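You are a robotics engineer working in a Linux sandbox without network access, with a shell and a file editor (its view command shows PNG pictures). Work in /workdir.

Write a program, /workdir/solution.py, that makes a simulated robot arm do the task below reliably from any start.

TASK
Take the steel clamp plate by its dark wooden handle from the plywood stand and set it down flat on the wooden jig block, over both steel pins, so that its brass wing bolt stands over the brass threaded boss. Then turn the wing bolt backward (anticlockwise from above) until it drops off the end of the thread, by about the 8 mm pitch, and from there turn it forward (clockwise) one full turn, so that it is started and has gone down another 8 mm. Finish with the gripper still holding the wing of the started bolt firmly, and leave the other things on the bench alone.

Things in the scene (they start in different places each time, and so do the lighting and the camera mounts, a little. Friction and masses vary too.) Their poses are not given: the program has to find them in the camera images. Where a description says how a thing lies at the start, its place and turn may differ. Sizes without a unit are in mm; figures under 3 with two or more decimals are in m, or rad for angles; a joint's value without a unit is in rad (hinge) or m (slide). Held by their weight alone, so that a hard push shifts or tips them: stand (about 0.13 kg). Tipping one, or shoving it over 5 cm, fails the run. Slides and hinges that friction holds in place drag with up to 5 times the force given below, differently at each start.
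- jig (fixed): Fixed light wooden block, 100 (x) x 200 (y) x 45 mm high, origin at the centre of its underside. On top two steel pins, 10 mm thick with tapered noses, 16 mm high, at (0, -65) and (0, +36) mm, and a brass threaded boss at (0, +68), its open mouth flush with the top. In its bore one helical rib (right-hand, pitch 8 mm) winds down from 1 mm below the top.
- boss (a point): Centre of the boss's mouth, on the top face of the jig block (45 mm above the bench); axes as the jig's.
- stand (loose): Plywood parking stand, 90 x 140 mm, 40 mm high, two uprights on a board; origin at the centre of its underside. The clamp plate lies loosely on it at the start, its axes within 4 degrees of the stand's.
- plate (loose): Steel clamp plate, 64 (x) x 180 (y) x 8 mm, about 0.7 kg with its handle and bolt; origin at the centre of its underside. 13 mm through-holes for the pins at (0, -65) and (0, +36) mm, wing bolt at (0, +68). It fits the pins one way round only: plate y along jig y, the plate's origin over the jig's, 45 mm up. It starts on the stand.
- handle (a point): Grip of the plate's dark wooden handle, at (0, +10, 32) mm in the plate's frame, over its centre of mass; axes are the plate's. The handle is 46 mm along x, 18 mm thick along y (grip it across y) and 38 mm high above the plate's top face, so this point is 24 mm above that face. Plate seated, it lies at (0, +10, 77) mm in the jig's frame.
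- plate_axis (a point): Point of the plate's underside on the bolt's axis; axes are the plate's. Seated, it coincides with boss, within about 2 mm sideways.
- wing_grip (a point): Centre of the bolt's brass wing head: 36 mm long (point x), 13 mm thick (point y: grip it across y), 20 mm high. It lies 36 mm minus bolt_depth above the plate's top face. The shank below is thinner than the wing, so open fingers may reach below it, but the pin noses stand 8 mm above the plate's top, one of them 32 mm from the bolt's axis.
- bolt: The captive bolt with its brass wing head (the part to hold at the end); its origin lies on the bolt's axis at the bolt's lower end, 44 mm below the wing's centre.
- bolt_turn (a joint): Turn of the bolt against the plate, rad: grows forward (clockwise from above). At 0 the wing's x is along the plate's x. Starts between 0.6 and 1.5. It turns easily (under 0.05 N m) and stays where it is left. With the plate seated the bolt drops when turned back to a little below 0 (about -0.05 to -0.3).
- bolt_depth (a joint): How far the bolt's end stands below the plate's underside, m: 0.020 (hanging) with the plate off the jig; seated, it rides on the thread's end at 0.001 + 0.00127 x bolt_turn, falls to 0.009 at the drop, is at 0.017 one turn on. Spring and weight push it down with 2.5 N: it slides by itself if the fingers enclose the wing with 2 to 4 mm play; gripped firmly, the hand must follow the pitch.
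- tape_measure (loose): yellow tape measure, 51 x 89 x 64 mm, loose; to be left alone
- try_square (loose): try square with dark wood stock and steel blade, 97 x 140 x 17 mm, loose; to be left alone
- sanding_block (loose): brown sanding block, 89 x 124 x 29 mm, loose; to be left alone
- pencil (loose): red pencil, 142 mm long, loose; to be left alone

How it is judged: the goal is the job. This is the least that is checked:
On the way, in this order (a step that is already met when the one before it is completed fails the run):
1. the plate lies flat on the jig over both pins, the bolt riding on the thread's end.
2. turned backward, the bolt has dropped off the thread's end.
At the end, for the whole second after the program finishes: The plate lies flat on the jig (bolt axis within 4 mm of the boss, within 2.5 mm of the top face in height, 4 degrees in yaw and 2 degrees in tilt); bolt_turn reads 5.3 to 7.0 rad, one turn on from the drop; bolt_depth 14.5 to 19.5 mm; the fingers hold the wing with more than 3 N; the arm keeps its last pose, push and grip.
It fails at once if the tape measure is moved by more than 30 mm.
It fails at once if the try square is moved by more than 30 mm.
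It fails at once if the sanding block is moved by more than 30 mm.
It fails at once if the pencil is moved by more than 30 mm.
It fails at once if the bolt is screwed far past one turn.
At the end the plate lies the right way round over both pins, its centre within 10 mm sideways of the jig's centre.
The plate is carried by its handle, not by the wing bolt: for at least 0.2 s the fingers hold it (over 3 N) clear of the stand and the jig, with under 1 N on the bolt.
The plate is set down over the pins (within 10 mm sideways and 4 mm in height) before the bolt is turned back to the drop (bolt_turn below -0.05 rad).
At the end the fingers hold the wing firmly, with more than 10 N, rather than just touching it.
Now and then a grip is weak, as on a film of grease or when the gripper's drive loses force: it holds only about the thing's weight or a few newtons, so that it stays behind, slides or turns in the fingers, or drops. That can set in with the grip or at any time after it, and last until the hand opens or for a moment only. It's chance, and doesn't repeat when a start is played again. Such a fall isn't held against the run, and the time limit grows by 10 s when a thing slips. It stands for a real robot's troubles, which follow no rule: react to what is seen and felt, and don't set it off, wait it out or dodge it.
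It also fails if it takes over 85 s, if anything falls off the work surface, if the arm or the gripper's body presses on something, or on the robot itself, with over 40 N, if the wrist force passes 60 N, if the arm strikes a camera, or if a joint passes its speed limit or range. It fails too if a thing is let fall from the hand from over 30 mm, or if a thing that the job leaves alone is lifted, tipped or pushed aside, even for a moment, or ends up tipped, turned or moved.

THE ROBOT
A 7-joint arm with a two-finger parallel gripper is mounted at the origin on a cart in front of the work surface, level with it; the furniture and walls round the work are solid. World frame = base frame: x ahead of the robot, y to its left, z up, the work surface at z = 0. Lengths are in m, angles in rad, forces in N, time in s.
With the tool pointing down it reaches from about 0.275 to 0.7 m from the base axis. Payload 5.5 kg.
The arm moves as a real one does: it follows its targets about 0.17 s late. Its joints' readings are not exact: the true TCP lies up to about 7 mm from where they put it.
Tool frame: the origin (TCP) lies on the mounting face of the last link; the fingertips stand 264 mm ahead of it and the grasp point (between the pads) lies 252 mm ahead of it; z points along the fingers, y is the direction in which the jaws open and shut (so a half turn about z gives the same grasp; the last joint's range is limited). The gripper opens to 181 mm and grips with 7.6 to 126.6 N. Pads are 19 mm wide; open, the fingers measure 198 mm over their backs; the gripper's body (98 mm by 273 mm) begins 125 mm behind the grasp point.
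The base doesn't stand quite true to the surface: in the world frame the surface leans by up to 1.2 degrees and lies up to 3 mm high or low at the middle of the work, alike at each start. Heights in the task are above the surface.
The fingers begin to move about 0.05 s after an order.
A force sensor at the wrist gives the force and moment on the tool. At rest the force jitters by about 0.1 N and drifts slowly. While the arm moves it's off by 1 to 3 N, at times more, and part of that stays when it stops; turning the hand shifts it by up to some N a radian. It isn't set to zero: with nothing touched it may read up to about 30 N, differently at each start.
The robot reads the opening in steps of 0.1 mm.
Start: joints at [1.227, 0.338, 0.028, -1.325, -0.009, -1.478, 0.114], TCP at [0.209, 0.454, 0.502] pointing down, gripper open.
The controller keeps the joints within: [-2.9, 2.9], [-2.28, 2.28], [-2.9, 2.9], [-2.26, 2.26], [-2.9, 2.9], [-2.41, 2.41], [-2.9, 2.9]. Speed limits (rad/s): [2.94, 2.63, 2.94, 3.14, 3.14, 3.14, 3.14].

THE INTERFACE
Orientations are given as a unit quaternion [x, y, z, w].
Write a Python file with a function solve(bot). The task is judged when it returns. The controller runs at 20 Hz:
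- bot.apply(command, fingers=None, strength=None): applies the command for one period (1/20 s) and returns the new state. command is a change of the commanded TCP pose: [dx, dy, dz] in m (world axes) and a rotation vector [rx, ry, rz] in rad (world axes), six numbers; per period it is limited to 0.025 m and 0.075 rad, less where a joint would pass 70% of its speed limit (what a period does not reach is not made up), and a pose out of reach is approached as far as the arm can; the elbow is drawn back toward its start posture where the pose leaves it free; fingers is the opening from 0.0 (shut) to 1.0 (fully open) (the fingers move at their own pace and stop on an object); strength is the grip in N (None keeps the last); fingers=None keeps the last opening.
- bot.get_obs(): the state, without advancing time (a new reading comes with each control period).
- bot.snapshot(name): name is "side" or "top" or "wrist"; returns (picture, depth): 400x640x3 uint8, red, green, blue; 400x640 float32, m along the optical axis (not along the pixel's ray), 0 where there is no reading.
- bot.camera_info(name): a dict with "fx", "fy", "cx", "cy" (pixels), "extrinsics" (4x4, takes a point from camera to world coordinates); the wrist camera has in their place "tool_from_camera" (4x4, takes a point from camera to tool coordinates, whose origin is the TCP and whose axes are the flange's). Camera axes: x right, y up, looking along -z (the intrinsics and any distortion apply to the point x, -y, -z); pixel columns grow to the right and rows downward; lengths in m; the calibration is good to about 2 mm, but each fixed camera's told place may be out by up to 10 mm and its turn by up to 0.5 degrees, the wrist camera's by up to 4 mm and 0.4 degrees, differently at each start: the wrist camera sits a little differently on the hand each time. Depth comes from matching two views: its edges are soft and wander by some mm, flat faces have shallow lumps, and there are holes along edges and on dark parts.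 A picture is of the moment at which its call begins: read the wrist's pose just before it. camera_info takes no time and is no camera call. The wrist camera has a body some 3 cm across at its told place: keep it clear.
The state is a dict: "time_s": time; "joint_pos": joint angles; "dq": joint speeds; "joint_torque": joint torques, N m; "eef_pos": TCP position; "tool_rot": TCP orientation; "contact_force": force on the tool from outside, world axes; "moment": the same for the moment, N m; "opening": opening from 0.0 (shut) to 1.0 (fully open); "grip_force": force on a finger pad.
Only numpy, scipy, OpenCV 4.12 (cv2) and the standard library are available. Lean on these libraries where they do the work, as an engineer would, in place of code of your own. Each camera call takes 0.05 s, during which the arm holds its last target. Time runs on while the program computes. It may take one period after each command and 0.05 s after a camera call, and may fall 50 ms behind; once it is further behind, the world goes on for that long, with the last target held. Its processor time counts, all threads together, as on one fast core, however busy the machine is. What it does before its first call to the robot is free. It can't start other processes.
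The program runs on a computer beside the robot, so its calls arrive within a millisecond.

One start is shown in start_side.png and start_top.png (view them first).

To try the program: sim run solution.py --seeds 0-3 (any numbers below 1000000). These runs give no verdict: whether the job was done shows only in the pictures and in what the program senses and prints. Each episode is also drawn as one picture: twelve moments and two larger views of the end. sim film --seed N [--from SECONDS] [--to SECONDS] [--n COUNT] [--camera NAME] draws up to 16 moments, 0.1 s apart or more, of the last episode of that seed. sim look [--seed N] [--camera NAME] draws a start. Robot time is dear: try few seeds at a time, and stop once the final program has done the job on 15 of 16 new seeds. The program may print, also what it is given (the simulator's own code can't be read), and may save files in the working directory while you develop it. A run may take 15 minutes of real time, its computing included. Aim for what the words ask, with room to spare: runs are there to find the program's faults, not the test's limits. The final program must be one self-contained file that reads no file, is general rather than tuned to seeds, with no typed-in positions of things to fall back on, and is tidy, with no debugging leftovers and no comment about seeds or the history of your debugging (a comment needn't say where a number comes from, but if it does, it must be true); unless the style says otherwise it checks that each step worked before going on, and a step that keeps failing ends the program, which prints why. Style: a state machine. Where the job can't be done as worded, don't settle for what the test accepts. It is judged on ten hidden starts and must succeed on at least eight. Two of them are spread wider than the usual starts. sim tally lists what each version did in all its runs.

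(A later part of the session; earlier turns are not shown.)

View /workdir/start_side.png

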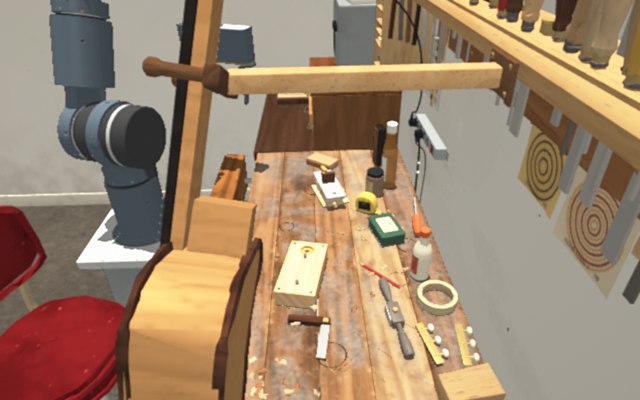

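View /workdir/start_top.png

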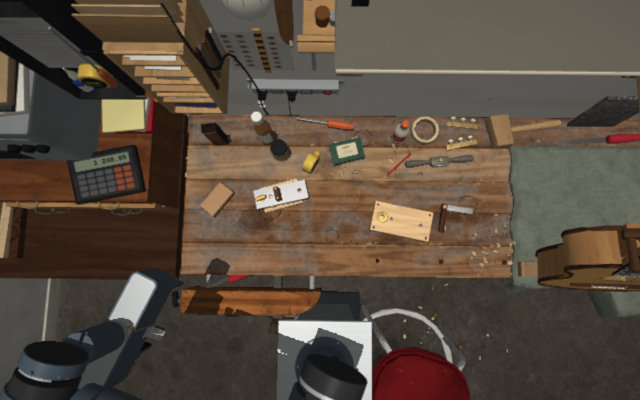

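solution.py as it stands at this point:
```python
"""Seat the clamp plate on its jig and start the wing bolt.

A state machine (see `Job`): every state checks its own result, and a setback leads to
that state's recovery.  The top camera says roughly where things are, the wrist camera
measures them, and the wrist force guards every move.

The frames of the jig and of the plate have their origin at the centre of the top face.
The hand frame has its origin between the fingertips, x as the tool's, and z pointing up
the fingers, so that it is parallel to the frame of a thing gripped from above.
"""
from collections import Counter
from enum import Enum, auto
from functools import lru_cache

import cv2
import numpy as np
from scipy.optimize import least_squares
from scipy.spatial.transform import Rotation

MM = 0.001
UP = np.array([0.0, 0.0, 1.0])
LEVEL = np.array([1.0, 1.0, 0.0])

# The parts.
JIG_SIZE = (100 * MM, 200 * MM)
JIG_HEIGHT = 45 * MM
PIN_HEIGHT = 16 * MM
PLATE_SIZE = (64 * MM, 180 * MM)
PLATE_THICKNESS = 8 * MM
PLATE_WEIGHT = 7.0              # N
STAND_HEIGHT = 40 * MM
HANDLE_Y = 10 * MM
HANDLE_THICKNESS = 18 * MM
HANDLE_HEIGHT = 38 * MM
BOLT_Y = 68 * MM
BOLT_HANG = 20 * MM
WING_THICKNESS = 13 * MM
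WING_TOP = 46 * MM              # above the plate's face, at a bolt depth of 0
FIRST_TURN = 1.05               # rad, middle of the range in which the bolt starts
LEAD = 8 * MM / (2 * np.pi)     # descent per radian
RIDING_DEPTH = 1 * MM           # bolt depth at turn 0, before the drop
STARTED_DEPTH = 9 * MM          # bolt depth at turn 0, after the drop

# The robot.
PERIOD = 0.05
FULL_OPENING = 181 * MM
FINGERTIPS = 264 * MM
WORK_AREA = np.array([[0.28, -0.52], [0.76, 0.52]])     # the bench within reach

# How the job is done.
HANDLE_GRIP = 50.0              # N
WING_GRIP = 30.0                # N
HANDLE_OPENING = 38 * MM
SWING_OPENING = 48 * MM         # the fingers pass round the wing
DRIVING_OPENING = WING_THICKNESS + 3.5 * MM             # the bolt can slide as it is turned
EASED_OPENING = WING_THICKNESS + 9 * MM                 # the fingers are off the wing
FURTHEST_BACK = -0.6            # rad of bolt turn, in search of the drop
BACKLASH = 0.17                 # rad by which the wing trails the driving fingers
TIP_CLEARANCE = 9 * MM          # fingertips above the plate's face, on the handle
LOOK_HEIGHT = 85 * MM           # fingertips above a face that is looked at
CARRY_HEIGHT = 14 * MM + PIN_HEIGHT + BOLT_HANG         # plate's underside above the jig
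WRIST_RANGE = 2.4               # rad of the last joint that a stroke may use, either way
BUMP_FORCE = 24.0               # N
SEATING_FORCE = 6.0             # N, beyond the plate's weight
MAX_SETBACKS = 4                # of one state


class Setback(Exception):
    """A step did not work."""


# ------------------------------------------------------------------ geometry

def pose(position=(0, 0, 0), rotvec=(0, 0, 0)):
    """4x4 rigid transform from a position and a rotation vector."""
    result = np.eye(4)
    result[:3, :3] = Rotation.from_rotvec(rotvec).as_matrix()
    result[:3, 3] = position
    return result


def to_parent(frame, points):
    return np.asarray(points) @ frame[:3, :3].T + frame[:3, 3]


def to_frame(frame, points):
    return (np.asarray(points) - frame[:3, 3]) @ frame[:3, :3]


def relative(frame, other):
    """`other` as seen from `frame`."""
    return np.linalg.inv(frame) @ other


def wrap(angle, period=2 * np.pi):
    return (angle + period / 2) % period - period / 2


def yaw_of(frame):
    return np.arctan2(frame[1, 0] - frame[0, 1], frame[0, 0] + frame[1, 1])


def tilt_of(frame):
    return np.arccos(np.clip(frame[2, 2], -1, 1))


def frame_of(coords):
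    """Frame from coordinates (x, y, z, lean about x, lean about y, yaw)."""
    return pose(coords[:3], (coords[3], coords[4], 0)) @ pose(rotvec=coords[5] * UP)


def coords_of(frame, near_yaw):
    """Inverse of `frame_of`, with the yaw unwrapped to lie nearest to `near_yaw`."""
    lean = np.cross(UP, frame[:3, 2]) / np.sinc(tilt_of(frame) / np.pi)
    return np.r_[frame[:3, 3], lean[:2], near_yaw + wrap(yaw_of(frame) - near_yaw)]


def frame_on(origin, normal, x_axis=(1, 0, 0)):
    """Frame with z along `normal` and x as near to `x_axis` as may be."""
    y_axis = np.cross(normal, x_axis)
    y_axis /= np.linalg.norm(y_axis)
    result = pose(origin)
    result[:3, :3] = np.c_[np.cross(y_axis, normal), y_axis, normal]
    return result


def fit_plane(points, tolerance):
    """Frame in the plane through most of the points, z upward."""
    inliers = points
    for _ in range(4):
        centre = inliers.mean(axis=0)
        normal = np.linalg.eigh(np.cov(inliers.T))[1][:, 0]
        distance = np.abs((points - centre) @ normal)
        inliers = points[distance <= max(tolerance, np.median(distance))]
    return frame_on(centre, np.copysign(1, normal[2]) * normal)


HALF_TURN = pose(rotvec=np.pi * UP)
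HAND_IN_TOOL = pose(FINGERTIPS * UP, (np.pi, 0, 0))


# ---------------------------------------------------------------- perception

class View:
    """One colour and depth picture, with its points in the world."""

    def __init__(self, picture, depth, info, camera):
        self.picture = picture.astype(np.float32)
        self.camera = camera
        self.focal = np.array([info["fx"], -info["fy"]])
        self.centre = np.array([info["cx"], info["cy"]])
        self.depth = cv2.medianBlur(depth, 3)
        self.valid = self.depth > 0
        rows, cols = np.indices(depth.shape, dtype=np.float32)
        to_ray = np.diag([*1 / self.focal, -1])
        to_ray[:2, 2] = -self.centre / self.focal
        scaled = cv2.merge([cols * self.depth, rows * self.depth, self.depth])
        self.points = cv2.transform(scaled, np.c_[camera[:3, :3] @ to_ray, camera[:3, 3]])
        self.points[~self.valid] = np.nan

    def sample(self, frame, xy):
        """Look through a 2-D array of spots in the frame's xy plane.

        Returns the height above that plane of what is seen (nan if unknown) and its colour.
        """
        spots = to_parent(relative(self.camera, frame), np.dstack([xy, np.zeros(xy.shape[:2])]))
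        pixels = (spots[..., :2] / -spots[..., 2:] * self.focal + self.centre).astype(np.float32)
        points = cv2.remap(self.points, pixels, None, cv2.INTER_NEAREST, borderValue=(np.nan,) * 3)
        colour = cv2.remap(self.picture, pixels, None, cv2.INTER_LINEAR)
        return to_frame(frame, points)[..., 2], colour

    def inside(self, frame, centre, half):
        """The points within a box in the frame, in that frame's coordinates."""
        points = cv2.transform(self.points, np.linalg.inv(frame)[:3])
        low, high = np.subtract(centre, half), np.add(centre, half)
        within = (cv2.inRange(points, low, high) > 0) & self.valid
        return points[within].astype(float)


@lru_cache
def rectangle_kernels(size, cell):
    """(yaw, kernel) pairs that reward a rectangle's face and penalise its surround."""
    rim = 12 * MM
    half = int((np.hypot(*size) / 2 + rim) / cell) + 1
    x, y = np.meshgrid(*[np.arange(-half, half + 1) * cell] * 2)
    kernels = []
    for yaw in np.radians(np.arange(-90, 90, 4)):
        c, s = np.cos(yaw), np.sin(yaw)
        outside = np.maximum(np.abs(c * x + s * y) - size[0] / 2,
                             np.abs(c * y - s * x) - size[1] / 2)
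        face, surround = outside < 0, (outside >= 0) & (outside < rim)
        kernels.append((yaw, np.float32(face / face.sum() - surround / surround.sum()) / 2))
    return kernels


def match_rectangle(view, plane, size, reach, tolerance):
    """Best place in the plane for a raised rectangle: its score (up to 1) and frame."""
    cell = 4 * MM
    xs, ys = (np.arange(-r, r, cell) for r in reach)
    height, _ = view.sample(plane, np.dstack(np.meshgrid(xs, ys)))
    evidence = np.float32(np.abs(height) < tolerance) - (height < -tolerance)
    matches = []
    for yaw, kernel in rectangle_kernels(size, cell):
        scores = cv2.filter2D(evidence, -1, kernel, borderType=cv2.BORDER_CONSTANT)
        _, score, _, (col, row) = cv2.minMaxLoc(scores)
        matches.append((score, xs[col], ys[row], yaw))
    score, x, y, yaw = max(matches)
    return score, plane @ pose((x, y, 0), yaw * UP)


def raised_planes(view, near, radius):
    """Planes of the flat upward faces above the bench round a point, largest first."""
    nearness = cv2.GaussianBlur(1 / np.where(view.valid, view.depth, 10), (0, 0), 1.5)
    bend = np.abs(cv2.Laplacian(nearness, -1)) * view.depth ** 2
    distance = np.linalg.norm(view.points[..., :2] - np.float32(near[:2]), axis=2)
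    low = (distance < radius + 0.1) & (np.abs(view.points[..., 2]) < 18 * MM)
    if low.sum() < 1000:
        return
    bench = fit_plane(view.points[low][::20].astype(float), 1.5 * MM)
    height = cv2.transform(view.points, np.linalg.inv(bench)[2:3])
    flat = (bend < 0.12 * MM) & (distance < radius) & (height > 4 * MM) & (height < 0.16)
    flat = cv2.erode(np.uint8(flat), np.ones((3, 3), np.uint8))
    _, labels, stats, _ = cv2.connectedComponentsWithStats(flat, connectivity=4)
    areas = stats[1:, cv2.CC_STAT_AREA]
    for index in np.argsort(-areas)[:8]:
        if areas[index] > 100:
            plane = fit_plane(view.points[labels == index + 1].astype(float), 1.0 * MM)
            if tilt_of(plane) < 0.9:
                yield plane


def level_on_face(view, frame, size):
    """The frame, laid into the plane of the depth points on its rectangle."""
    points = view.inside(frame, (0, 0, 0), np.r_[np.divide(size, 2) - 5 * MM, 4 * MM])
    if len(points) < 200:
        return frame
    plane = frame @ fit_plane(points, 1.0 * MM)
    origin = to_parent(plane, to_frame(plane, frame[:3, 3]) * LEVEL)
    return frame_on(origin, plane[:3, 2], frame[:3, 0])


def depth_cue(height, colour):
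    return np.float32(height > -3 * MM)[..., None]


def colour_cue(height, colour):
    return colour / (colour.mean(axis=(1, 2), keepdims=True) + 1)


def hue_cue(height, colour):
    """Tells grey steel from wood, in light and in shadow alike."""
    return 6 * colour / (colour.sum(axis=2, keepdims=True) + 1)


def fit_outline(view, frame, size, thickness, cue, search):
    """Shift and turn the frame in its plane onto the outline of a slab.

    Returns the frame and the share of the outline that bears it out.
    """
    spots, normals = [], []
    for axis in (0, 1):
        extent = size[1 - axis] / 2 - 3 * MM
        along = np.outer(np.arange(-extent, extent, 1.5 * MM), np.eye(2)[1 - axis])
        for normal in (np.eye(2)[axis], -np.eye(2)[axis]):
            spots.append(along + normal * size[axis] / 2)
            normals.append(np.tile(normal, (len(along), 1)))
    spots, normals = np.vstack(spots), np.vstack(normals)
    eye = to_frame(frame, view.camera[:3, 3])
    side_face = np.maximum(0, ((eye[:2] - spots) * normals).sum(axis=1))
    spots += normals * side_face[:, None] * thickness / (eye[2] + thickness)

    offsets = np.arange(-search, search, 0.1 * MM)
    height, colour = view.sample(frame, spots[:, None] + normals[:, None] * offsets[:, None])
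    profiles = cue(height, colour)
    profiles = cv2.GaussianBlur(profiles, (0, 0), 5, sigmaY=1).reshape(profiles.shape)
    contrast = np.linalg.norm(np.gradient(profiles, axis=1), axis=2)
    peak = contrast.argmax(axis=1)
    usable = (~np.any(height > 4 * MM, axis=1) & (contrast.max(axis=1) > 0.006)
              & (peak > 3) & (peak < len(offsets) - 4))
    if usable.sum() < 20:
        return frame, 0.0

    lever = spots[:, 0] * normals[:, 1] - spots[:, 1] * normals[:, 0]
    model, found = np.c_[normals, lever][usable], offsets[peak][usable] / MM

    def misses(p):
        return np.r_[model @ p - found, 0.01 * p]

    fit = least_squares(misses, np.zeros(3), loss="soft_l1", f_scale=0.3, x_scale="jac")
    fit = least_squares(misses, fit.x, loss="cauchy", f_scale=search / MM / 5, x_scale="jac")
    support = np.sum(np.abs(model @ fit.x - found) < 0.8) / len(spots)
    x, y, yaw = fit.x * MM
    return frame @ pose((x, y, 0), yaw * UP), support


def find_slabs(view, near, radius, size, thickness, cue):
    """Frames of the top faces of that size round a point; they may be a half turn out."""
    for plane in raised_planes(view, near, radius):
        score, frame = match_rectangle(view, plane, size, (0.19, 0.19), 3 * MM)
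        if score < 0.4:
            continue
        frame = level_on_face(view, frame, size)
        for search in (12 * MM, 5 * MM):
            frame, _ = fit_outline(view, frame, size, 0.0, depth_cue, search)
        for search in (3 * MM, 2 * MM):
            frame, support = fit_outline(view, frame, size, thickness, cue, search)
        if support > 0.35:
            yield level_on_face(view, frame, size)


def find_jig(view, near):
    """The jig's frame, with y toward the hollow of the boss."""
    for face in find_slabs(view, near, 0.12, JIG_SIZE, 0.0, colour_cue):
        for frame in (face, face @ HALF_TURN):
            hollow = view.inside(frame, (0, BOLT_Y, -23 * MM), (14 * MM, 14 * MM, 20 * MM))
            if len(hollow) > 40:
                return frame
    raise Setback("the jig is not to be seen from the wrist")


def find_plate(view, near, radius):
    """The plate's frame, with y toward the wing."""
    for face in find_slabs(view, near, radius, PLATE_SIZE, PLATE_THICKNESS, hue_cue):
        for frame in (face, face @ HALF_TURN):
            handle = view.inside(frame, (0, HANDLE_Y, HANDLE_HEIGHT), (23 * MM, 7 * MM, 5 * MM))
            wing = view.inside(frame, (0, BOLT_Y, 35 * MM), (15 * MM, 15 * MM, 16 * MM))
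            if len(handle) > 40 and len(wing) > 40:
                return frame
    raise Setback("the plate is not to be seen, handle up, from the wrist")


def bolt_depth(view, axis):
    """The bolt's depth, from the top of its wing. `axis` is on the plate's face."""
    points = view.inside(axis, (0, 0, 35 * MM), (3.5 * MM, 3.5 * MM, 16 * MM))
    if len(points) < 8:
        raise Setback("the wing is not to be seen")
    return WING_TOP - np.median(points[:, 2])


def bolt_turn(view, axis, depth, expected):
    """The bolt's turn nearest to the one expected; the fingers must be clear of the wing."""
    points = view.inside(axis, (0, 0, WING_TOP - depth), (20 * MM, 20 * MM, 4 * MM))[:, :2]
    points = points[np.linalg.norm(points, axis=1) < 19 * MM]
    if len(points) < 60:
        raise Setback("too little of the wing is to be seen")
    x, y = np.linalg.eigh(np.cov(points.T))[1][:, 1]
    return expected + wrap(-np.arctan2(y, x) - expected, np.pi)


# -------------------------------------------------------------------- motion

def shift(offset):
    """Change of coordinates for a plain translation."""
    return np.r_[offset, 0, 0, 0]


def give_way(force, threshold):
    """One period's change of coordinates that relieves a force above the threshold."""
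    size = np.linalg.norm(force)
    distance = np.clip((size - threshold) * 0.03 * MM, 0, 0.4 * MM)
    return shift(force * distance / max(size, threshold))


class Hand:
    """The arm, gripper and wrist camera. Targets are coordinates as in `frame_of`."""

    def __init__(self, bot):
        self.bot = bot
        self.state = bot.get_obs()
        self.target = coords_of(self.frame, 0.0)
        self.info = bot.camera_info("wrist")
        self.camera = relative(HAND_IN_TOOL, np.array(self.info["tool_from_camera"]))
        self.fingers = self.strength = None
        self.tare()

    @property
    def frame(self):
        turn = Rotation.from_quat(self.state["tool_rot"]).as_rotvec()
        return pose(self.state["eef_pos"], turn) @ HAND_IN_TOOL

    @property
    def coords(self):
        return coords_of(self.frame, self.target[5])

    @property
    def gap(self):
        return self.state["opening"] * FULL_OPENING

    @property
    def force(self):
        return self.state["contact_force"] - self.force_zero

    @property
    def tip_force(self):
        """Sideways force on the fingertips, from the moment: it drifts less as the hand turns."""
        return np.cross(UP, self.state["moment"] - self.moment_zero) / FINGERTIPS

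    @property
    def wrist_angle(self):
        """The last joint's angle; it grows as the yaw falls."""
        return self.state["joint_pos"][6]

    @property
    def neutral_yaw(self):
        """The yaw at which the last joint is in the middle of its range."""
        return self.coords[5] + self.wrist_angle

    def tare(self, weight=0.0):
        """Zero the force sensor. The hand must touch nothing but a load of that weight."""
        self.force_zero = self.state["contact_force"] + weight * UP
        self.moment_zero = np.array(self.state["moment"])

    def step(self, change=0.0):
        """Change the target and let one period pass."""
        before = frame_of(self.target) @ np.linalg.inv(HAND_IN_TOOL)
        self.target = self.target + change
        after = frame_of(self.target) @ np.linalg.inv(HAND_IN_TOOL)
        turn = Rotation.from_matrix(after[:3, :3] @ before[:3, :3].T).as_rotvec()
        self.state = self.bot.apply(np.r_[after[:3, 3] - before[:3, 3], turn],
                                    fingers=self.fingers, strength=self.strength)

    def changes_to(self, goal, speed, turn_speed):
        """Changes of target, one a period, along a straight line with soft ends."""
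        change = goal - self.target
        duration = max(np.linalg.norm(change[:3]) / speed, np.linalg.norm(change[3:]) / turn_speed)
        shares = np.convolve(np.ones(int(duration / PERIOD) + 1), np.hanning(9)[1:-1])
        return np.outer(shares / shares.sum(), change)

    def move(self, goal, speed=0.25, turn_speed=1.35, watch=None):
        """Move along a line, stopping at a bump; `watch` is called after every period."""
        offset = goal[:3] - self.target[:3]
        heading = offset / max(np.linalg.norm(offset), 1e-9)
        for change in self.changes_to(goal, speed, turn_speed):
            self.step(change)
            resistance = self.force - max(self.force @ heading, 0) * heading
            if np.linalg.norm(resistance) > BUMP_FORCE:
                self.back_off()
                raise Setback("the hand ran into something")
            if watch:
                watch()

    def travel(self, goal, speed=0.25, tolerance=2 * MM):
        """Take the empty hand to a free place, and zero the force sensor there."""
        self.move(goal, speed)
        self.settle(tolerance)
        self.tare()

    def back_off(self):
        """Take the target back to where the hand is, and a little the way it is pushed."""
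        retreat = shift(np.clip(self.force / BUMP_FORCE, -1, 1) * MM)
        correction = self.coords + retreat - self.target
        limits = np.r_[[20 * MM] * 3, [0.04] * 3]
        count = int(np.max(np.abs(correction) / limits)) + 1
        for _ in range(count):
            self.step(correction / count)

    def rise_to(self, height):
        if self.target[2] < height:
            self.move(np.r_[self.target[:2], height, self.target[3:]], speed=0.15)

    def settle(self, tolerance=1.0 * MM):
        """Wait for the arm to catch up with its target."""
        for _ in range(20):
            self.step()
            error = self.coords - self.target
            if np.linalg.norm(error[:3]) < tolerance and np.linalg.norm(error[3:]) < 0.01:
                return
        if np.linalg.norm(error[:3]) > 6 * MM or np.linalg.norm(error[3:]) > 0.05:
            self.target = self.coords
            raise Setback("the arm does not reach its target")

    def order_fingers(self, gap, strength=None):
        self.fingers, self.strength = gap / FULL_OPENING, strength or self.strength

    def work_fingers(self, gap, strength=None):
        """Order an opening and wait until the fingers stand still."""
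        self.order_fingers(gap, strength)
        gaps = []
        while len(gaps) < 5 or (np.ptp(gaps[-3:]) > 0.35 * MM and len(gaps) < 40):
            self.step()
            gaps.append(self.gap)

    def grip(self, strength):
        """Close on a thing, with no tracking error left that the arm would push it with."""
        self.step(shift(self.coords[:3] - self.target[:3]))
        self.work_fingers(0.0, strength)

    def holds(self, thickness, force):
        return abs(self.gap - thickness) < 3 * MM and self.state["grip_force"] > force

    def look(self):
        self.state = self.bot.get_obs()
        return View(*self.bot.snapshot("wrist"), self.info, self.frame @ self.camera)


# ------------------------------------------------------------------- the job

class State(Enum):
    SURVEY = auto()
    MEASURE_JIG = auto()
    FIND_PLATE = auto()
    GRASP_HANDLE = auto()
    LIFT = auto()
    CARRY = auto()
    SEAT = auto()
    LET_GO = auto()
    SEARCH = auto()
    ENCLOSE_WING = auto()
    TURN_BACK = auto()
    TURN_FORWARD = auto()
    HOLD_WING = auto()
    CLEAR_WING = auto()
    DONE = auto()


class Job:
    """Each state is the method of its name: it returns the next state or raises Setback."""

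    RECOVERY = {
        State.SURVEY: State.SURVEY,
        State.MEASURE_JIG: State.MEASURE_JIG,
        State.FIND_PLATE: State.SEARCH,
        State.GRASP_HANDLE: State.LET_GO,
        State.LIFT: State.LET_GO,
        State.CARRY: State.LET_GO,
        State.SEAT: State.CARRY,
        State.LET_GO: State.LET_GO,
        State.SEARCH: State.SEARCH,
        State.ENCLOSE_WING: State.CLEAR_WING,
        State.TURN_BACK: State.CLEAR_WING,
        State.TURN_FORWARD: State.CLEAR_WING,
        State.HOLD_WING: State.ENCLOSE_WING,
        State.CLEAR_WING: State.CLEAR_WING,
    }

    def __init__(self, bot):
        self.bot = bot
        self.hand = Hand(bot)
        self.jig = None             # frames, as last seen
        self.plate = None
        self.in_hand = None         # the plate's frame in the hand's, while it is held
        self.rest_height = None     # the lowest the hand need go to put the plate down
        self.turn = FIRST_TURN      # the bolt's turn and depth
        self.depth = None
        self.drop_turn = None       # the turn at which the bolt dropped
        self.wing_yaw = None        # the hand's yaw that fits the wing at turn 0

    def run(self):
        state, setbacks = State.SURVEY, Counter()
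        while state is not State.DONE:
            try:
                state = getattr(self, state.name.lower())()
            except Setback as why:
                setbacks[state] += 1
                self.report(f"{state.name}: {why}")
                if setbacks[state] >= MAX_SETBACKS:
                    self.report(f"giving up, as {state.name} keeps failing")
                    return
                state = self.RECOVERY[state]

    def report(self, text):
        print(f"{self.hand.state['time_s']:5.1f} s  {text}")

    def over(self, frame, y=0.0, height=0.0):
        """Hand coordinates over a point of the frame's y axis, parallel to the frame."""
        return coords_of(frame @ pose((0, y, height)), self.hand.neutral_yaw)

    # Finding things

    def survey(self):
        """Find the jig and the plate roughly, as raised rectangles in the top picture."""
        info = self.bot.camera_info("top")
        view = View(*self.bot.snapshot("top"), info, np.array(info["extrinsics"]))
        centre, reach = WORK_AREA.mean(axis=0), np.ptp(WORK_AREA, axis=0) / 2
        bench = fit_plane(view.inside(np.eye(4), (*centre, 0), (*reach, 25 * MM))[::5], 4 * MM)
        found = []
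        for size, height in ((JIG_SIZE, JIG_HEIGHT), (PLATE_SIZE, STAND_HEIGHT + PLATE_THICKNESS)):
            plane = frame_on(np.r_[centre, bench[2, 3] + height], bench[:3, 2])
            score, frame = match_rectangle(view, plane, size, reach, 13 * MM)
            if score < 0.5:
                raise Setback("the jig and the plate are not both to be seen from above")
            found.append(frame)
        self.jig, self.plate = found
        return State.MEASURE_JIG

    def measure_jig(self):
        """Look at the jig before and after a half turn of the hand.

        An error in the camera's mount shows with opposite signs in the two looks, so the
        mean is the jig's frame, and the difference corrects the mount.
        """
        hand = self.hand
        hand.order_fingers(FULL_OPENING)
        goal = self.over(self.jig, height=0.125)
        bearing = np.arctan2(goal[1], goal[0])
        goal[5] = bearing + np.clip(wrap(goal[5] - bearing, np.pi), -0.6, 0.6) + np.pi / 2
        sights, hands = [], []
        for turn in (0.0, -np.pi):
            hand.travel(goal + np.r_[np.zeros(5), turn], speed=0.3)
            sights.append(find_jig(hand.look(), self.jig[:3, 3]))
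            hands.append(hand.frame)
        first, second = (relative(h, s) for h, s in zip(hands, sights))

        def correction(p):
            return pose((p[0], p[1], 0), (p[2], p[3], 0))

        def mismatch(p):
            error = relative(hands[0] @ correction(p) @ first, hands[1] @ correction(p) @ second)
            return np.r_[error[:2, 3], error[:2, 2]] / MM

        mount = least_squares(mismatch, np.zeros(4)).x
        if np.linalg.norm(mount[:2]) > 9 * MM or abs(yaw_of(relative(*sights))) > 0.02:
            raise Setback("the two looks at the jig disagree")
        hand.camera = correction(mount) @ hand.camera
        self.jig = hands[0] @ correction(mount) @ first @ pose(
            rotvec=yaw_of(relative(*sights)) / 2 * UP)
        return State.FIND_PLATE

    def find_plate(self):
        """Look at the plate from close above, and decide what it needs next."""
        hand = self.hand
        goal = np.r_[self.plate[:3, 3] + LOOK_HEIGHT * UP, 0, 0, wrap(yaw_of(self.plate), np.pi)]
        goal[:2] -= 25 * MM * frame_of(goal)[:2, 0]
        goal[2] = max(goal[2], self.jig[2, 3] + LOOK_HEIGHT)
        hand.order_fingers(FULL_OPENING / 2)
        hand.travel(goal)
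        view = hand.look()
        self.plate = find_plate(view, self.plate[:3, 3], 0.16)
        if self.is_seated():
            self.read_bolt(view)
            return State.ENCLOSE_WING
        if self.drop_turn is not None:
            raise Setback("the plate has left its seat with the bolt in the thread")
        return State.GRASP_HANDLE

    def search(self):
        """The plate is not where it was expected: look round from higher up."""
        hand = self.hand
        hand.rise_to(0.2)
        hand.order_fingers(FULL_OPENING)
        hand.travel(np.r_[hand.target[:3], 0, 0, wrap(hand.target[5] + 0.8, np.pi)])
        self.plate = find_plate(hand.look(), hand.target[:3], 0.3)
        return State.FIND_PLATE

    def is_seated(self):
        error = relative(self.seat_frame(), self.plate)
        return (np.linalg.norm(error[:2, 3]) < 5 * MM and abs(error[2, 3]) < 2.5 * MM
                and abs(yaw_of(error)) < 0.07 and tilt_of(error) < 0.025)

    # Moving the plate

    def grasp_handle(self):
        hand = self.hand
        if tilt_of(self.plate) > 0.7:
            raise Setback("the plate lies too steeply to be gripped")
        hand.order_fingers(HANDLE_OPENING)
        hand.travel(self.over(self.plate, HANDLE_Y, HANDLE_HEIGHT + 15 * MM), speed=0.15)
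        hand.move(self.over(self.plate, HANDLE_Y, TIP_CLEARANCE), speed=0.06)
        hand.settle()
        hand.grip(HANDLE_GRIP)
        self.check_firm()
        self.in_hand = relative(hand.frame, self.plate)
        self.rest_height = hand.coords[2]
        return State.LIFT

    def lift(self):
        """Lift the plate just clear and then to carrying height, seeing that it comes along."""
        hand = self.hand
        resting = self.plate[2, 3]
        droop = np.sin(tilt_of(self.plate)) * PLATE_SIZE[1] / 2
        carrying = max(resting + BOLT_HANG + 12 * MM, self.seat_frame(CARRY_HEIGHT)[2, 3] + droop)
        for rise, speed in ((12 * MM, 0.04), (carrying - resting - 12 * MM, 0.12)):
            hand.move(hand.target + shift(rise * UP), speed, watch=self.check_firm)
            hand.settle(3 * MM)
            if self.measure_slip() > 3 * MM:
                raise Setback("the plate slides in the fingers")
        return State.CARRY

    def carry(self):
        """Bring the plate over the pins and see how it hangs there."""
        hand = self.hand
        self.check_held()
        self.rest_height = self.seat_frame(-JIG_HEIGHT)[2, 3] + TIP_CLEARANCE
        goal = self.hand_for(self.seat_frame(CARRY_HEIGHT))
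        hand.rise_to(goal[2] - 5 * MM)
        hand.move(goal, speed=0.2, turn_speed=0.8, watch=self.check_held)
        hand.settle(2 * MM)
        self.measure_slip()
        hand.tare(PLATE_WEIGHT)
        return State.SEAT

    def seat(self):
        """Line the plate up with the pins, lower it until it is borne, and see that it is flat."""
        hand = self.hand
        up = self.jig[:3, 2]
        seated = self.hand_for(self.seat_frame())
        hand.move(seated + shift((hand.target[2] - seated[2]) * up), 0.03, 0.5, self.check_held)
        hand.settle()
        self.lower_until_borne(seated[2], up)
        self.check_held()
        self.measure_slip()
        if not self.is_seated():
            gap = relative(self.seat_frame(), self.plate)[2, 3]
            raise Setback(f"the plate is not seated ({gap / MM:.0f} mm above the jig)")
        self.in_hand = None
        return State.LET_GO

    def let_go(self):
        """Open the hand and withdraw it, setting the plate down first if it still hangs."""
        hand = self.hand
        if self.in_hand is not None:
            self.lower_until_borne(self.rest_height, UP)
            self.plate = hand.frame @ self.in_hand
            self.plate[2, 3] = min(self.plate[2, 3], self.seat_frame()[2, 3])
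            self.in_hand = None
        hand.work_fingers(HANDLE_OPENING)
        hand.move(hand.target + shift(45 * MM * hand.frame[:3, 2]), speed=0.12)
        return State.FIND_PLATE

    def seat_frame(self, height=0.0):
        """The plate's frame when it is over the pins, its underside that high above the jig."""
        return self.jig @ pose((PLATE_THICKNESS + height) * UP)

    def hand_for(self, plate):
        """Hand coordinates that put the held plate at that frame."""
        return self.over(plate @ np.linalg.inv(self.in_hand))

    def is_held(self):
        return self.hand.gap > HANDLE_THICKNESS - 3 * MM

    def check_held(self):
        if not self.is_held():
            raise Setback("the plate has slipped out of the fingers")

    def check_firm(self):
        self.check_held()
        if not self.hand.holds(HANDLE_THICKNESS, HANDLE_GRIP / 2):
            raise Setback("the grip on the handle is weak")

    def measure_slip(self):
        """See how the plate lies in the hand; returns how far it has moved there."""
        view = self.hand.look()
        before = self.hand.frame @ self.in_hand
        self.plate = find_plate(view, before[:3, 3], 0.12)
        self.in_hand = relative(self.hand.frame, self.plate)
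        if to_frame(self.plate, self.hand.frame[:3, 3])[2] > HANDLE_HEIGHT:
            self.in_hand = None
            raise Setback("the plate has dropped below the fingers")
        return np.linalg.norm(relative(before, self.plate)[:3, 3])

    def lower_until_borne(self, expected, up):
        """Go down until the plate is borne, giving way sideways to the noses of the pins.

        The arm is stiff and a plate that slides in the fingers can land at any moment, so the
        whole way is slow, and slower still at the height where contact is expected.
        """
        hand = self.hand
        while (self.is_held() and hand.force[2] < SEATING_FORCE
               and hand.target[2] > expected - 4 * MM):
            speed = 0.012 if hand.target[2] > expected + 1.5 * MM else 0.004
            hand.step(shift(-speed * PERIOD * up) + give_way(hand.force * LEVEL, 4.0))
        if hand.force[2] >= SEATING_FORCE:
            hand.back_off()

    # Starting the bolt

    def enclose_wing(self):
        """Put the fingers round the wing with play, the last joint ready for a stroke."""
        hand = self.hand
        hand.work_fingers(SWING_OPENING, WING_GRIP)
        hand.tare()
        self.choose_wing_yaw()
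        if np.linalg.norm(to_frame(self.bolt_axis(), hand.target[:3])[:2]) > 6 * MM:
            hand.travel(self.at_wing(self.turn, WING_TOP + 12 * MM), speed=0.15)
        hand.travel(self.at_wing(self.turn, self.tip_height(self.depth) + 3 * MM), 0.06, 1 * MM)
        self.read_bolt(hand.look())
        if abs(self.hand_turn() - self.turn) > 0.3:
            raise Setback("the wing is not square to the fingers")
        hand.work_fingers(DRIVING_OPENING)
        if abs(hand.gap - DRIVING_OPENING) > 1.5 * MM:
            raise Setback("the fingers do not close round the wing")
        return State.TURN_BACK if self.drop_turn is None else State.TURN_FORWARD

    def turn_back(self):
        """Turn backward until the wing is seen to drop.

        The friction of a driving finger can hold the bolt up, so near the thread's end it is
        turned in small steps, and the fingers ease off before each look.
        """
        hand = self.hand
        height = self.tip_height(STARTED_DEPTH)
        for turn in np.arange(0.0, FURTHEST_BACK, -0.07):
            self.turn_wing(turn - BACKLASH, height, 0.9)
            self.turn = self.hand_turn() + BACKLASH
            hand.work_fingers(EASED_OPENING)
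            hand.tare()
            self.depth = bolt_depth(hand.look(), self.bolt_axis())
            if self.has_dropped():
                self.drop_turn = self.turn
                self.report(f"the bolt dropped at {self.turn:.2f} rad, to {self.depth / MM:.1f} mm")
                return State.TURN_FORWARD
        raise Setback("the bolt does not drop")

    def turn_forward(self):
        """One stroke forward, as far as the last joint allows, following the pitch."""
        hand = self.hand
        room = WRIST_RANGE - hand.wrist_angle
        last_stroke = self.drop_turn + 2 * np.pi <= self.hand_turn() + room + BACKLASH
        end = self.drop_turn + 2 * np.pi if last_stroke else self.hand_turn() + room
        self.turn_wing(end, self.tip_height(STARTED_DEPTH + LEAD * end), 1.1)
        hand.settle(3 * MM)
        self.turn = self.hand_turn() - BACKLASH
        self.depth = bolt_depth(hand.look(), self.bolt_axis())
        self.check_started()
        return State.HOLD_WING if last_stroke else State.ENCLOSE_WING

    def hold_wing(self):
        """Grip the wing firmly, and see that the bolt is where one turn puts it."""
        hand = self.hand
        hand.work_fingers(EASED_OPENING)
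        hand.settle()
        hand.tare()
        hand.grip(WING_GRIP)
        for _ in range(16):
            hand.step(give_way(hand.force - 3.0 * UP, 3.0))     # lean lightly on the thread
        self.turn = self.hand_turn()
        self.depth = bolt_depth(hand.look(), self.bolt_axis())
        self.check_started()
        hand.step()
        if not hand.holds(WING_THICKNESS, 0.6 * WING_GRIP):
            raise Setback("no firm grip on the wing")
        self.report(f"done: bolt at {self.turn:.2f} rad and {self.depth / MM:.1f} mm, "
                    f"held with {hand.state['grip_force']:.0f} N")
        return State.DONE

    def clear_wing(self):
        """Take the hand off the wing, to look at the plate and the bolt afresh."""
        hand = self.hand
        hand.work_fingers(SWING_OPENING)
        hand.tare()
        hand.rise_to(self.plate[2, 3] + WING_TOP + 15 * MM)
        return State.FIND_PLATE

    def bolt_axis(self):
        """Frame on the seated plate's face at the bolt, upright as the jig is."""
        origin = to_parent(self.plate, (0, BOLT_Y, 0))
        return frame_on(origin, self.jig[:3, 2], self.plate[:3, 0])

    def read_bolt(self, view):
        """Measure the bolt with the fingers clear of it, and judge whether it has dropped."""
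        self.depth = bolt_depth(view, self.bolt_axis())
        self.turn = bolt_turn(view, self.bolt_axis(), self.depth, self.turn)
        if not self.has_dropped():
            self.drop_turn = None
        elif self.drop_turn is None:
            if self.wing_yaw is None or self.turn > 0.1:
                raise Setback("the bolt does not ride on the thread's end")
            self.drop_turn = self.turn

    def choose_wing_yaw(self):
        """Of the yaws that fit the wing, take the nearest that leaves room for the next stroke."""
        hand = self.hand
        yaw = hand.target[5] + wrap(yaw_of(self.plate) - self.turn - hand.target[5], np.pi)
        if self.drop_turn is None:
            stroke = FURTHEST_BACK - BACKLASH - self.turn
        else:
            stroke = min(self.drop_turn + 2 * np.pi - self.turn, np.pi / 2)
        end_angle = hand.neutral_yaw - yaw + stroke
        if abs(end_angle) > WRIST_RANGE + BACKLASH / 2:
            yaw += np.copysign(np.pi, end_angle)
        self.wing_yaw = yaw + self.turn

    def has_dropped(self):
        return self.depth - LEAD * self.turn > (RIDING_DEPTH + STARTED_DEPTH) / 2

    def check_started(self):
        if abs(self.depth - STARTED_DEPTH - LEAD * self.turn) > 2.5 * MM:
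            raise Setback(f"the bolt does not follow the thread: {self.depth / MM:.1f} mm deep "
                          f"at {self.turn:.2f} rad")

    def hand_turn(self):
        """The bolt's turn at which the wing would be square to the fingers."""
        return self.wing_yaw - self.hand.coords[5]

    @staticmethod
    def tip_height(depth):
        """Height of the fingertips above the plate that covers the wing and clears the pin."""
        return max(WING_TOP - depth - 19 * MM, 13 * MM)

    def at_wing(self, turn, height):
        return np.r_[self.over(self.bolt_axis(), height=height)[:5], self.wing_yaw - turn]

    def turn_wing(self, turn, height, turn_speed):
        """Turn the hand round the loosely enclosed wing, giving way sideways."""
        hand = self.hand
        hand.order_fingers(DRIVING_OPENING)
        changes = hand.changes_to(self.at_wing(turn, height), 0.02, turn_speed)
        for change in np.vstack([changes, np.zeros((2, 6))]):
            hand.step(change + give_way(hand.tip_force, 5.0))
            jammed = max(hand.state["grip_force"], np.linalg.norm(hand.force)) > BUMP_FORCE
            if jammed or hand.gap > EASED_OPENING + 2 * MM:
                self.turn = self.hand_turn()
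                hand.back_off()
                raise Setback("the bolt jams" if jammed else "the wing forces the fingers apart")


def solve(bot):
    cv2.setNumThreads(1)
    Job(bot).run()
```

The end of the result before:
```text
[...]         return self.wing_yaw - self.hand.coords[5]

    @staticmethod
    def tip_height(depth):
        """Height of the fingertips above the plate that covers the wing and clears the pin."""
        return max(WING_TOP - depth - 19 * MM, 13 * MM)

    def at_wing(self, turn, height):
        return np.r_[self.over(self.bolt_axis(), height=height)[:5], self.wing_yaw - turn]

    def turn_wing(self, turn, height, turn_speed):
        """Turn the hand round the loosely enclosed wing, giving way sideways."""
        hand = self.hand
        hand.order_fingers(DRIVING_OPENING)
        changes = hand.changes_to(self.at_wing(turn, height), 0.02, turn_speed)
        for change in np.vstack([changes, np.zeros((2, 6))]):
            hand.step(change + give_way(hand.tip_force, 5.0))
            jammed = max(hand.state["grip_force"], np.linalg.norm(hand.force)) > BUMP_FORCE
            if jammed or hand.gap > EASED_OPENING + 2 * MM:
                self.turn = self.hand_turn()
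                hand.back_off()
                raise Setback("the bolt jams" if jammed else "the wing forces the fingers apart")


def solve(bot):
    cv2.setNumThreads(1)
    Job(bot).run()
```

```bash
cd /workdir; python3 - <<'E'
s=open('solution.py').read()
def rep(a,b):
    global s
    assert s.count(a)==1,(s.count(a),a)
    s=s.replace(a,b)
def between(a,b,new):
    global s
    i=s.index(a); j=s.index(b,i); s=s[:i]+new+s[j:]
rep('''            found.append(frame)
''','''            found.append(frame)
            view.erase(frame, size)
''')
rep('''

@lru_cache''','''
    def erase(self, frame, size):
        """Forget the points over a rectangle, so that it is not found twice."""
        over = np.all(np.abs(to_frame(frame, self.points)[..., :2]) < np.divide(size, 2), axis=2)
        self.points[over], self.valid[over] = np.nan, False


@lru_cache''')
between("def find_plate(view","def bolt_depth(",'''def find_plate(view, near, radius):
    """The plate's frame, with y toward the wing."""
    handle_top = np.mgrid[-18:19:2, -4:5:2].T * MM
    for face in find_slabs(view, near, radius, PLATE_SIZE, PLATE_THICKNESS, hue_cue):
        for frame in (face, face @ HALF_TURN):
            # The dark handle may give no depth, but nothing below it can be seen through it.
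            height, _ = view.sample(frame @ pose((0, HANDLE_Y, HANDLE_HEIGHT)), handle_top)
            wing = view.inside(frame, (0, BOLT_Y, 35 * MM), (15 * MM, 15 * MM, 16 * MM))
            if np.mean(height < -10 * MM) < 0.25 and len(wing) > 40:
                return frame
    raise Setback("the plate is not to be seen, handle up, from the wrist")


''')
between("    def settle(self","    def order_fingers(",'''    def settle(self, tolerance=1.0 * MM):
        """Wait for the arm to catch up with its target.

        An error too large for joint friction is motion that the controller cut short, which
        it does not make up: that is commanded again.
        """
        for _ in range(2):
            for _ in range(20):
                self.step()
                error = self.coords - self.target
                distance, angle = np.linalg.norm(error[:3]), np.linalg.norm(error[3:])
                if distance < tolerance and angle < 0.01:
                    return
            if distance < 3 * MM and angle < 0.02:
                return
            goal, self.target = self.target, self.coords
            self.move(goal, speed=0.02)
        raise Setback("the arm does not reach its target")

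''')
rep('''        self.check_firm()
        self.in_hand = relative(hand.frame, self.plate)
        self.rest_height = hand.coords[2]
''','''        self.in_hand = relative(hand.frame, self.plate)
        self.rest_height = hand.coords[2]
        self.check_firm()
''')
rep("return self.hand.gap > HANDLE_THICKNESS - 3 * MM","return self.in_hand is not None and self.hand.gap > HANDLE_THICKNESS - 3 * MM")
rep("SWING_OPENING = 48 * MM","SWING_OPENING = 54 * MM")
open('solution.py','w').write(s)
h=open('harness.txt').read()
h=h.replace("""    try: job.run()""","""    st0=job.hand.settle; SE=[]
    def st(tol=1e-3):
        t=job.hand.state['time_s']; st0(tol); SE.append((round(job.hand.state['time_s']-t,2),round(float(np.linalg.norm((job.hand.coords-job.hand.target)[:3]))*1e3,1)))
    job.hand.settle=st
    mr=match_rectangle; SC=[]
    def mr2(*a):
        x=mr(*a); SC.append(round(x[0],2)); return x
    globals()['match_rectangle']=mr2
    fo=fit_outline; SU=[]
    def fo2(*a):
        x=fo(*a)
        if a[-1]==2*MM: SU.append(round(float(x[1]),2))
        return x
    globals()['fit_outline']=fo2
    try: job.run()""").replace("""    fn='d/r""","""    print('    slow settles',[x for x in SE if x[0]>.6],'scores',SC,'support',SU)
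    fn='d/r""")
open('harness.txt','w').write(h)
E
cat solution.py harness.txt > dev.py; sim run dev.py --seeds 111,127,132,141
```

```text
seed 111: ran (53.13 s, 2.27 s of it while the program computed)
  peaks (forces smoothed over 0.04 s; joint_speed as a share of its limit): {'wrist_N': 18.49, 'joint_speed': 0.43}
  printed:
       [  0.0] survey dF [0 0 0] gap 181.0 g 0 q7 0.11 
       [  7.0] measure_jig dF [3. 2. 2.] gap 181.0 g 0 q7 1.41 jig [ 454.3 -141.5   44.3   -0.5    1.2  -12.4] mount [-0.5  0.4 -0.  -0.1  0.2  0. ]
       [  9.6] find_plate dF [3. 2. 1.] gap 90.5 g 0 q7 0.10 plate [415.7 229.   45.1  -0.7   1.   27.3] rel [-117.4  353.5    3.3   -0.1   -0.2   39.7]
       [ 12.1] grasp_handle dF [1. 1. 7.] gap 17.8 g 50 q7 0.16 inhand [ 0.7 -9.8 -9.7  0.   0.   0. ]
       [ 13.8] lift dF [ 2.  2. 11.] gap 17.8 g 50 q7 0.15 inhand [ 0.4 -9.8 -9.8 -0.  -0.   0.4]
       [ 16.4] carry dF [2. 3. 1.] gap 17.8 g 50 q7 -0.01 inhand [-0.2 -9.8 -9.8 -0.  -0.  -0.1]
       [ 21.8] seat dF [ 3.  3. 21.] gap 17.8 g 50 q7 0.03 
       [ 23.1] let_go dF [ 4.  4. 15.] gap 38.0 g 0 q7 0.04 
       [ 24.1] find_plate dF [2. 2. 2.] gap 90.5 g 0 q7 0.00 plate [ 455.4 -141.6   52.3   -0.5    1.2  -12.3] rel [ 0.9 -0.   8.   0.   0.1  0.1] turn 0.63 depth 2.3
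       [ 27.9] enclose_wing dF [2. 2. 1.] gap 16.5 g 0 q7 0.78  turn 0.69 depth 2.2
     32.9 s  the bolt dropped at -0.27 rad, to 8.8 mm
       [ 32.9] turn_back dF [1. 2. 3.] gap 21.9 g 0 q7 -0.26  turn -0.27 depth 8.8
       [ 35.9] turn_forward dF [3. 2. 2.] gap 16.5 g 0 q7 2.18  turn 2.04 depth 11.8
       [ 40.0] enclose_wing dF [4. 2. 1.] gap 16.5 g 0 q7 -0.84  turn 2.05 depth 11.7
       [ 43.5] turn_forward dF [4. 2. 3.] gap 16.5 g 1 q7 2.11  turn 5.10 depth 15.8
       [ 47.6] enclose_wing dF [4. 1. 2.] gap 16.5 g 0 q7 -0.91  turn 5.11 depth 15.6
       [ 48.9] turn_forward dF [1. 2. 2.] gap 16.5 g 1 q7 -0.12  turn 5.83 depth 16.5
     50.5 s  done: bolt at 6.01 rad and 17.0 mm, held with 30 N
       [ 50.5] hold_wing dF [1. 2. 6.] gap 12.9 g 30 q7 -0.11  turn 6.01 depth 17.0
        after 1.2 s: F [-0.71  0.06  9.95] depth 17.2 g 29.768308997154236
        slow settles [(0.65, 1.7)] scores [0.87, 0.8, 0.88, 0.83, 0.79, 0.68, 0.66, 0.68, 0.69, 0.78] support [1.0, 1.0, 0.86, 0.74, 0.67, 0.66, 0.64, 0.91]
        d/r5224.pkl
seed 127: ran (52.69 s, 2.29 s of it while the program computed)
  peaks (forces smoothed over 0.04 s; joint_speed as a share of its limit): {'wrist_N': 10.13, 'joint_speed': 0.43}
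  printed:
       [  0.0] survey dF [0 0 0] gap 181.0 g 0 q7 0.11 
       [  6.7] measure_jig dF [2. 3. 1.] gap 181.0 g 0 q7 1.06 jig [486.  -65.6  41.1  -0.5   1.1  16.7] mount [-0.4 -2.2 -0.  -0.3  0.2  0. ]
       [  8.5] find_plate dF [1. 3. 1.] gap 90.5 g 0 q7 0.14 plate [589.7 115.4  40.7  -0.6   1.1  11.3] rel [151.2 143.7   3.2  -0.1   0.1  -5.4]
       [ 11.0] grasp_handle dF [1. 1. 2.] gap 17.8 g 50 q7 0.14 inhand [-0.4 -9.9 -9.7  0.   0.  -0. ]
       [ 12.7] lift dF [2. 1. 7.] gap 17.8 g 50 q7 0.15 inhand [ -0.5 -10.   -9.6   0.1  -0.    0.1]
       [ 14.6] carry dF [2. 3. 2.] gap 17.8 g 50 q7 -0.29 inhand [ -0.6 -10.   -9.6   0.1   0.1   0. ]
       [ 19.9] seat dF [ 1.  2. 19.] gap 17.8 g 50 q7 -0.30 
       [ 21.3] let_go dF [ 7.  9. 14.] gap 38.0 g 0 q7 -0.30 
       [ 22.3] find_plate dF [2. 1. 2.] gap 90.5 g 0 q7 -0.35 plate [486.8 -65.4  49.   -0.5   1.3  16.6] rel [ 0.7 -0.1  7.9  0.1  0.3 -0. ] turn 1.42 depth 3.1
       [ 26.6] enclose_wing dF [2. 2. 1.] gap 16.5 g 0 q7 1.19  turn 1.48 depth 3.1
     32.5 s  the bolt dropped at -0.27 rad, to 8.9 mm
       [ 32.5] turn_back dF [3. 2. 6.] gap 21.9 g 0 q7 -0.61  turn -0.27 depth 8.9
       [ 35.8] turn_forward dF [2. 4. 2.] gap 16.5 g 1 q7 2.15  turn 2.38 depth 12.2
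       [ 39.9] enclose_wing dF [2. 3. 2.] gap 16.5 g 0 q7 -0.85  turn 2.39 depth 12.0
       [ 43.3] turn_forward dF [2. 3. 3.] gap 16.5 g 2 q7 2.10  turn 5.45 depth 16.6
       [ 47.4] enclose_wing dF [2. 4. 4.] gap 16.5 g 0 q7 -0.92  turn 5.44 depth 16.5
       [ 48.5] turn_forward dF [2. 1. 4.] gap 16.5 g 2 q7 -0.44  turn 5.83 depth 17.0
     50.1 s  done: bolt at 6.01 rad and 16.8 mm, held with 30 N
       [ 50.1] hold_wing dF [1. 2. 5.] gap 12.9 g 30 q7 -0.45  turn 6.01 depth 16.8
        after 1.2 s: F [-0.82 -0.05  5.76] depth 16.9 g 29.51179414987564
        slow settles [] scores [0.88, 0.78, 0.88, 0.87, 0.75, 0.66, 0.65, 0.63, 0.64, 0.78] support [1.0, 1.0, 0.88, 0.79, 0.79, 0.79, 0.78, 0.92]
        d/r40400.pkl
seed 132: ran (51.0 s, 2.4 s of it while the program computed)
  peaks (forces smoothed over 0.04 s; joint_speed as a share of its limit): {'wrist_N': 11.36, 'joint_speed': 0.44}
  printed:
       [  0.0] survey dF [0 0 0] gap 181.0 g 0 q7 0.11 
       [  7.1] measure_jig dF [2. 2. 1.] gap 181.0 g 0 q7 0.92 jig [ 488.  -192.7   45.5   -0.4    1.2   15.8] mount [-1.4  1.1  0.  -0.2 -0.1  0. ]
       [ 10.0] find_plate dF [2. 3. 1.] gap 90.5 g 0 q7 0.55 plate [591.8 315.3  42.6  -0.7   1.2   2.8] rel [237.9 460.7   3.1  -0.3   0.1 -13. ]
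       [ 12.6] grasp_handle dF [1. 1. 2.] gap 17.8 g 50 q7 0.62 inhand [-0.3 -9.9 -9.7  0.   0.1 -0. ]
       [ 14.4] lift dF [ 3.  3. 12.] gap 17.8 g 50 q7 0.61 inhand [-0.4 -9.5 -9.9 -0.  -0.  -0.1]
       [ 17.9] carry dF [2. 2. 2.] gap 17.8 g 50 q7 -0.52 inhand [-0.7 -9.6 -9.9 -0.  -0.1 -0. ]
       [ 23.4] seat dF [ 2.  2. 18.] gap 17.8 g 50 q7 -0.52 
       [ 24.7] let_go dF [ 3.  2. 13.] gap 38.0 g 0 q7 -0.52 
       [ 25.7] find_plate dF [2. 1. 2.] gap 90.5 g 0 q7 -0.58 plate [ 488.7 -193.3   53.4   -0.5    1.3   15.9] rel [ 0.4 -0.8  8.  -0.   0.1  0.1] turn 1.17 depth 3.1
       [ 29.7] enclose_wing dF [1. 1. 1.] gap 16.5 g 0 q7 0.70  turn 1.28 depth 2.7
     35.3 s  the bolt dropped at -0.27 rad, to 9.0 mm
       [ 35.3] turn_back dF [2. 2. 4.] gap 21.9 g 0 q7 -0.85  turn -0.27 depth 9.0
       [ 38.8] turn_forward dF [1. 2. 2.] gap 16.5 g 1 q7 2.14  turn 2.62 depth 12.4
       [ 43.2] enclose_wing dF [2. 1. 2.] gap 16.5 g 0 q7 -0.86  turn 2.62 depth 12.6
       [ 46.8] turn_forward dF [2. 3. 2.] gap 16.5 g 1 q7 2.23  turn 5.83 depth 17.0
     48.4 s  done: bolt at 6.01 rad and 17.0 mm, held with 30 N
       [ 48.4] hold_wing dF [1. 1. 3.] gap 12.8 g 30 q7 2.33  turn 6.01 depth 17.0
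        after 1.2 s: F [0.97 0.01 2.67] depth 17.1 g 29.66790407896042
        slow settles [] scores [0.91, 0.78, 0.87, 0.79, 0.75, 0.67, 0.65, 0.64, 0.65, 0.78] support [1.0, 0.97, 0.88, 0.79, 0.79, 0.79, 0.75, 0.87]
        d/r62494.pkl
seed 141: ran (53.34 s, 2.64 s of it while the program computed)
  peaks (forces smoothed over 0.04 s; joint_speed as a share of its limit): {'wrist_N': 9.47, 'joint_speed': 0.43}
  printed:
       [  0.0] survey dF [0 0 0] gap 181.0 g 0 q7 0.11 
       [  7.3] measure_jig dF [5. 3. 1.] gap 181.0 g 0 q7 1.41 jig [ 470.3 -140.1   44.5   -0.5    1.2  -12.5] mount [ 1.4  0.4  0.   0.  -0.2  0. ]
       [  9.5] find_plate dF [2. 4. 2.] gap 90.5 g 0 q7 0.49 plate [559.3  75.5  44.5  -0.5   1.  -17.4] rel [ 40.1 229.7   3.6  -0.   -0.2  -4.8]
       [ 12.0] grasp_handle dF [2. 1. 1.] gap 17.8 g 50 q7 0.57 inhand [ -0.5 -10.   -9.6   0.    0.1  -0. ]
       [ 13.6] lift dF [3. 1. 9.] gap 17.8 g 50 q7 0.58 inhand [ -0.7 -10.9  -9.2   0.    0.2  -0.1]
       [ 15.5] carry dF [2. 3. 2.] gap 17.8 g 50 q7 0.06 inhand [ -0.7 -10.8  -9.3   0.    0.2  -0.1]
       [ 20.8] seat dF [ 1.  3. 14.] gap 17.8 g 50 q7 0.06 
       [ 22.1] let_go dF [2. 3. 9.] gap 38.0 g 0 q7 0.06 
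       [ 23.1] find_plate dF [2. 1. 2.] gap 90.5 g 0 q7 0.02 plate [ 470.8 -140.9   52.6   -0.4    1.2  -12.5] rel [ 0.6 -0.8  8.1  0.1  0.  -0. ] turn 0.64 depth 2.3
       [ 26.8] enclose_wing dF [2. 2. 1.] gap 16.5 g 0 q7 0.79  turn 0.73 depth 1.5
     32.7 s  the bolt dropped at -0.34 rad, to 8.5 mm
       [ 32.7] turn_back dF [4. 3. 5.] gap 21.9 g 0 q7 -0.32  turn -0.34 depth 8.5
       [ 35.7] turn_forward dF [3. 5. 2.] gap 16.5 g 0 q7 2.18  turn 2.03 depth 11.4
       [ 40.2] enclose_wing dF [3. 5. 2.] gap 16.5 g 0 q7 -0.85  turn 2.08 depth 11.0
       [ 43.7] turn_forward dF [5. 4. 3.] gap 16.5 g 1 q7 2.11  turn 5.10 depth 15.5
       [ 47.8] enclose_wing dF [5. 5. 2.] gap 16.5 g 0 q7 -0.90  turn 5.11 depth 15.3
       [ 49.1] turn_forward dF [2. 2. 2.] gap 16.5 g 1 q7 -0.17  turn 5.76 depth 16.3
     50.7 s  done: bolt at 5.94 rad and 16.3 mm, held with 29 N
       [ 50.7] hold_wing dF [2. 1. 4.] gap 12.9 g 29 q7 -0.16  turn 5.94 depth 16.3
        after 1.2 s: F [-1.74  0.24  5.96] depth 16.6 g 29.381442368030548
        slow settles [(0.7, 1.5)] scores [0.88, 0.82, 0.86, 0.87, 0.8, 0.7, 0.69, 0.69, 0.67, 0.82] support [0.9, 0.88, 0.83, 0.71, 0.71, 0.71, 0.69, 0.83]
        d/r47563.pkl
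seed 111 drawn, picture: /workdir/pics/film_23_111.png
seed 127 drawn, picture: /workdir/pics/film_23_127.png
seed 132 drawn, picture: /workdir/pics/film_23_132.png
seed 141 drawn, picture: /workdir/pics/film_23_141.png
4 run
```

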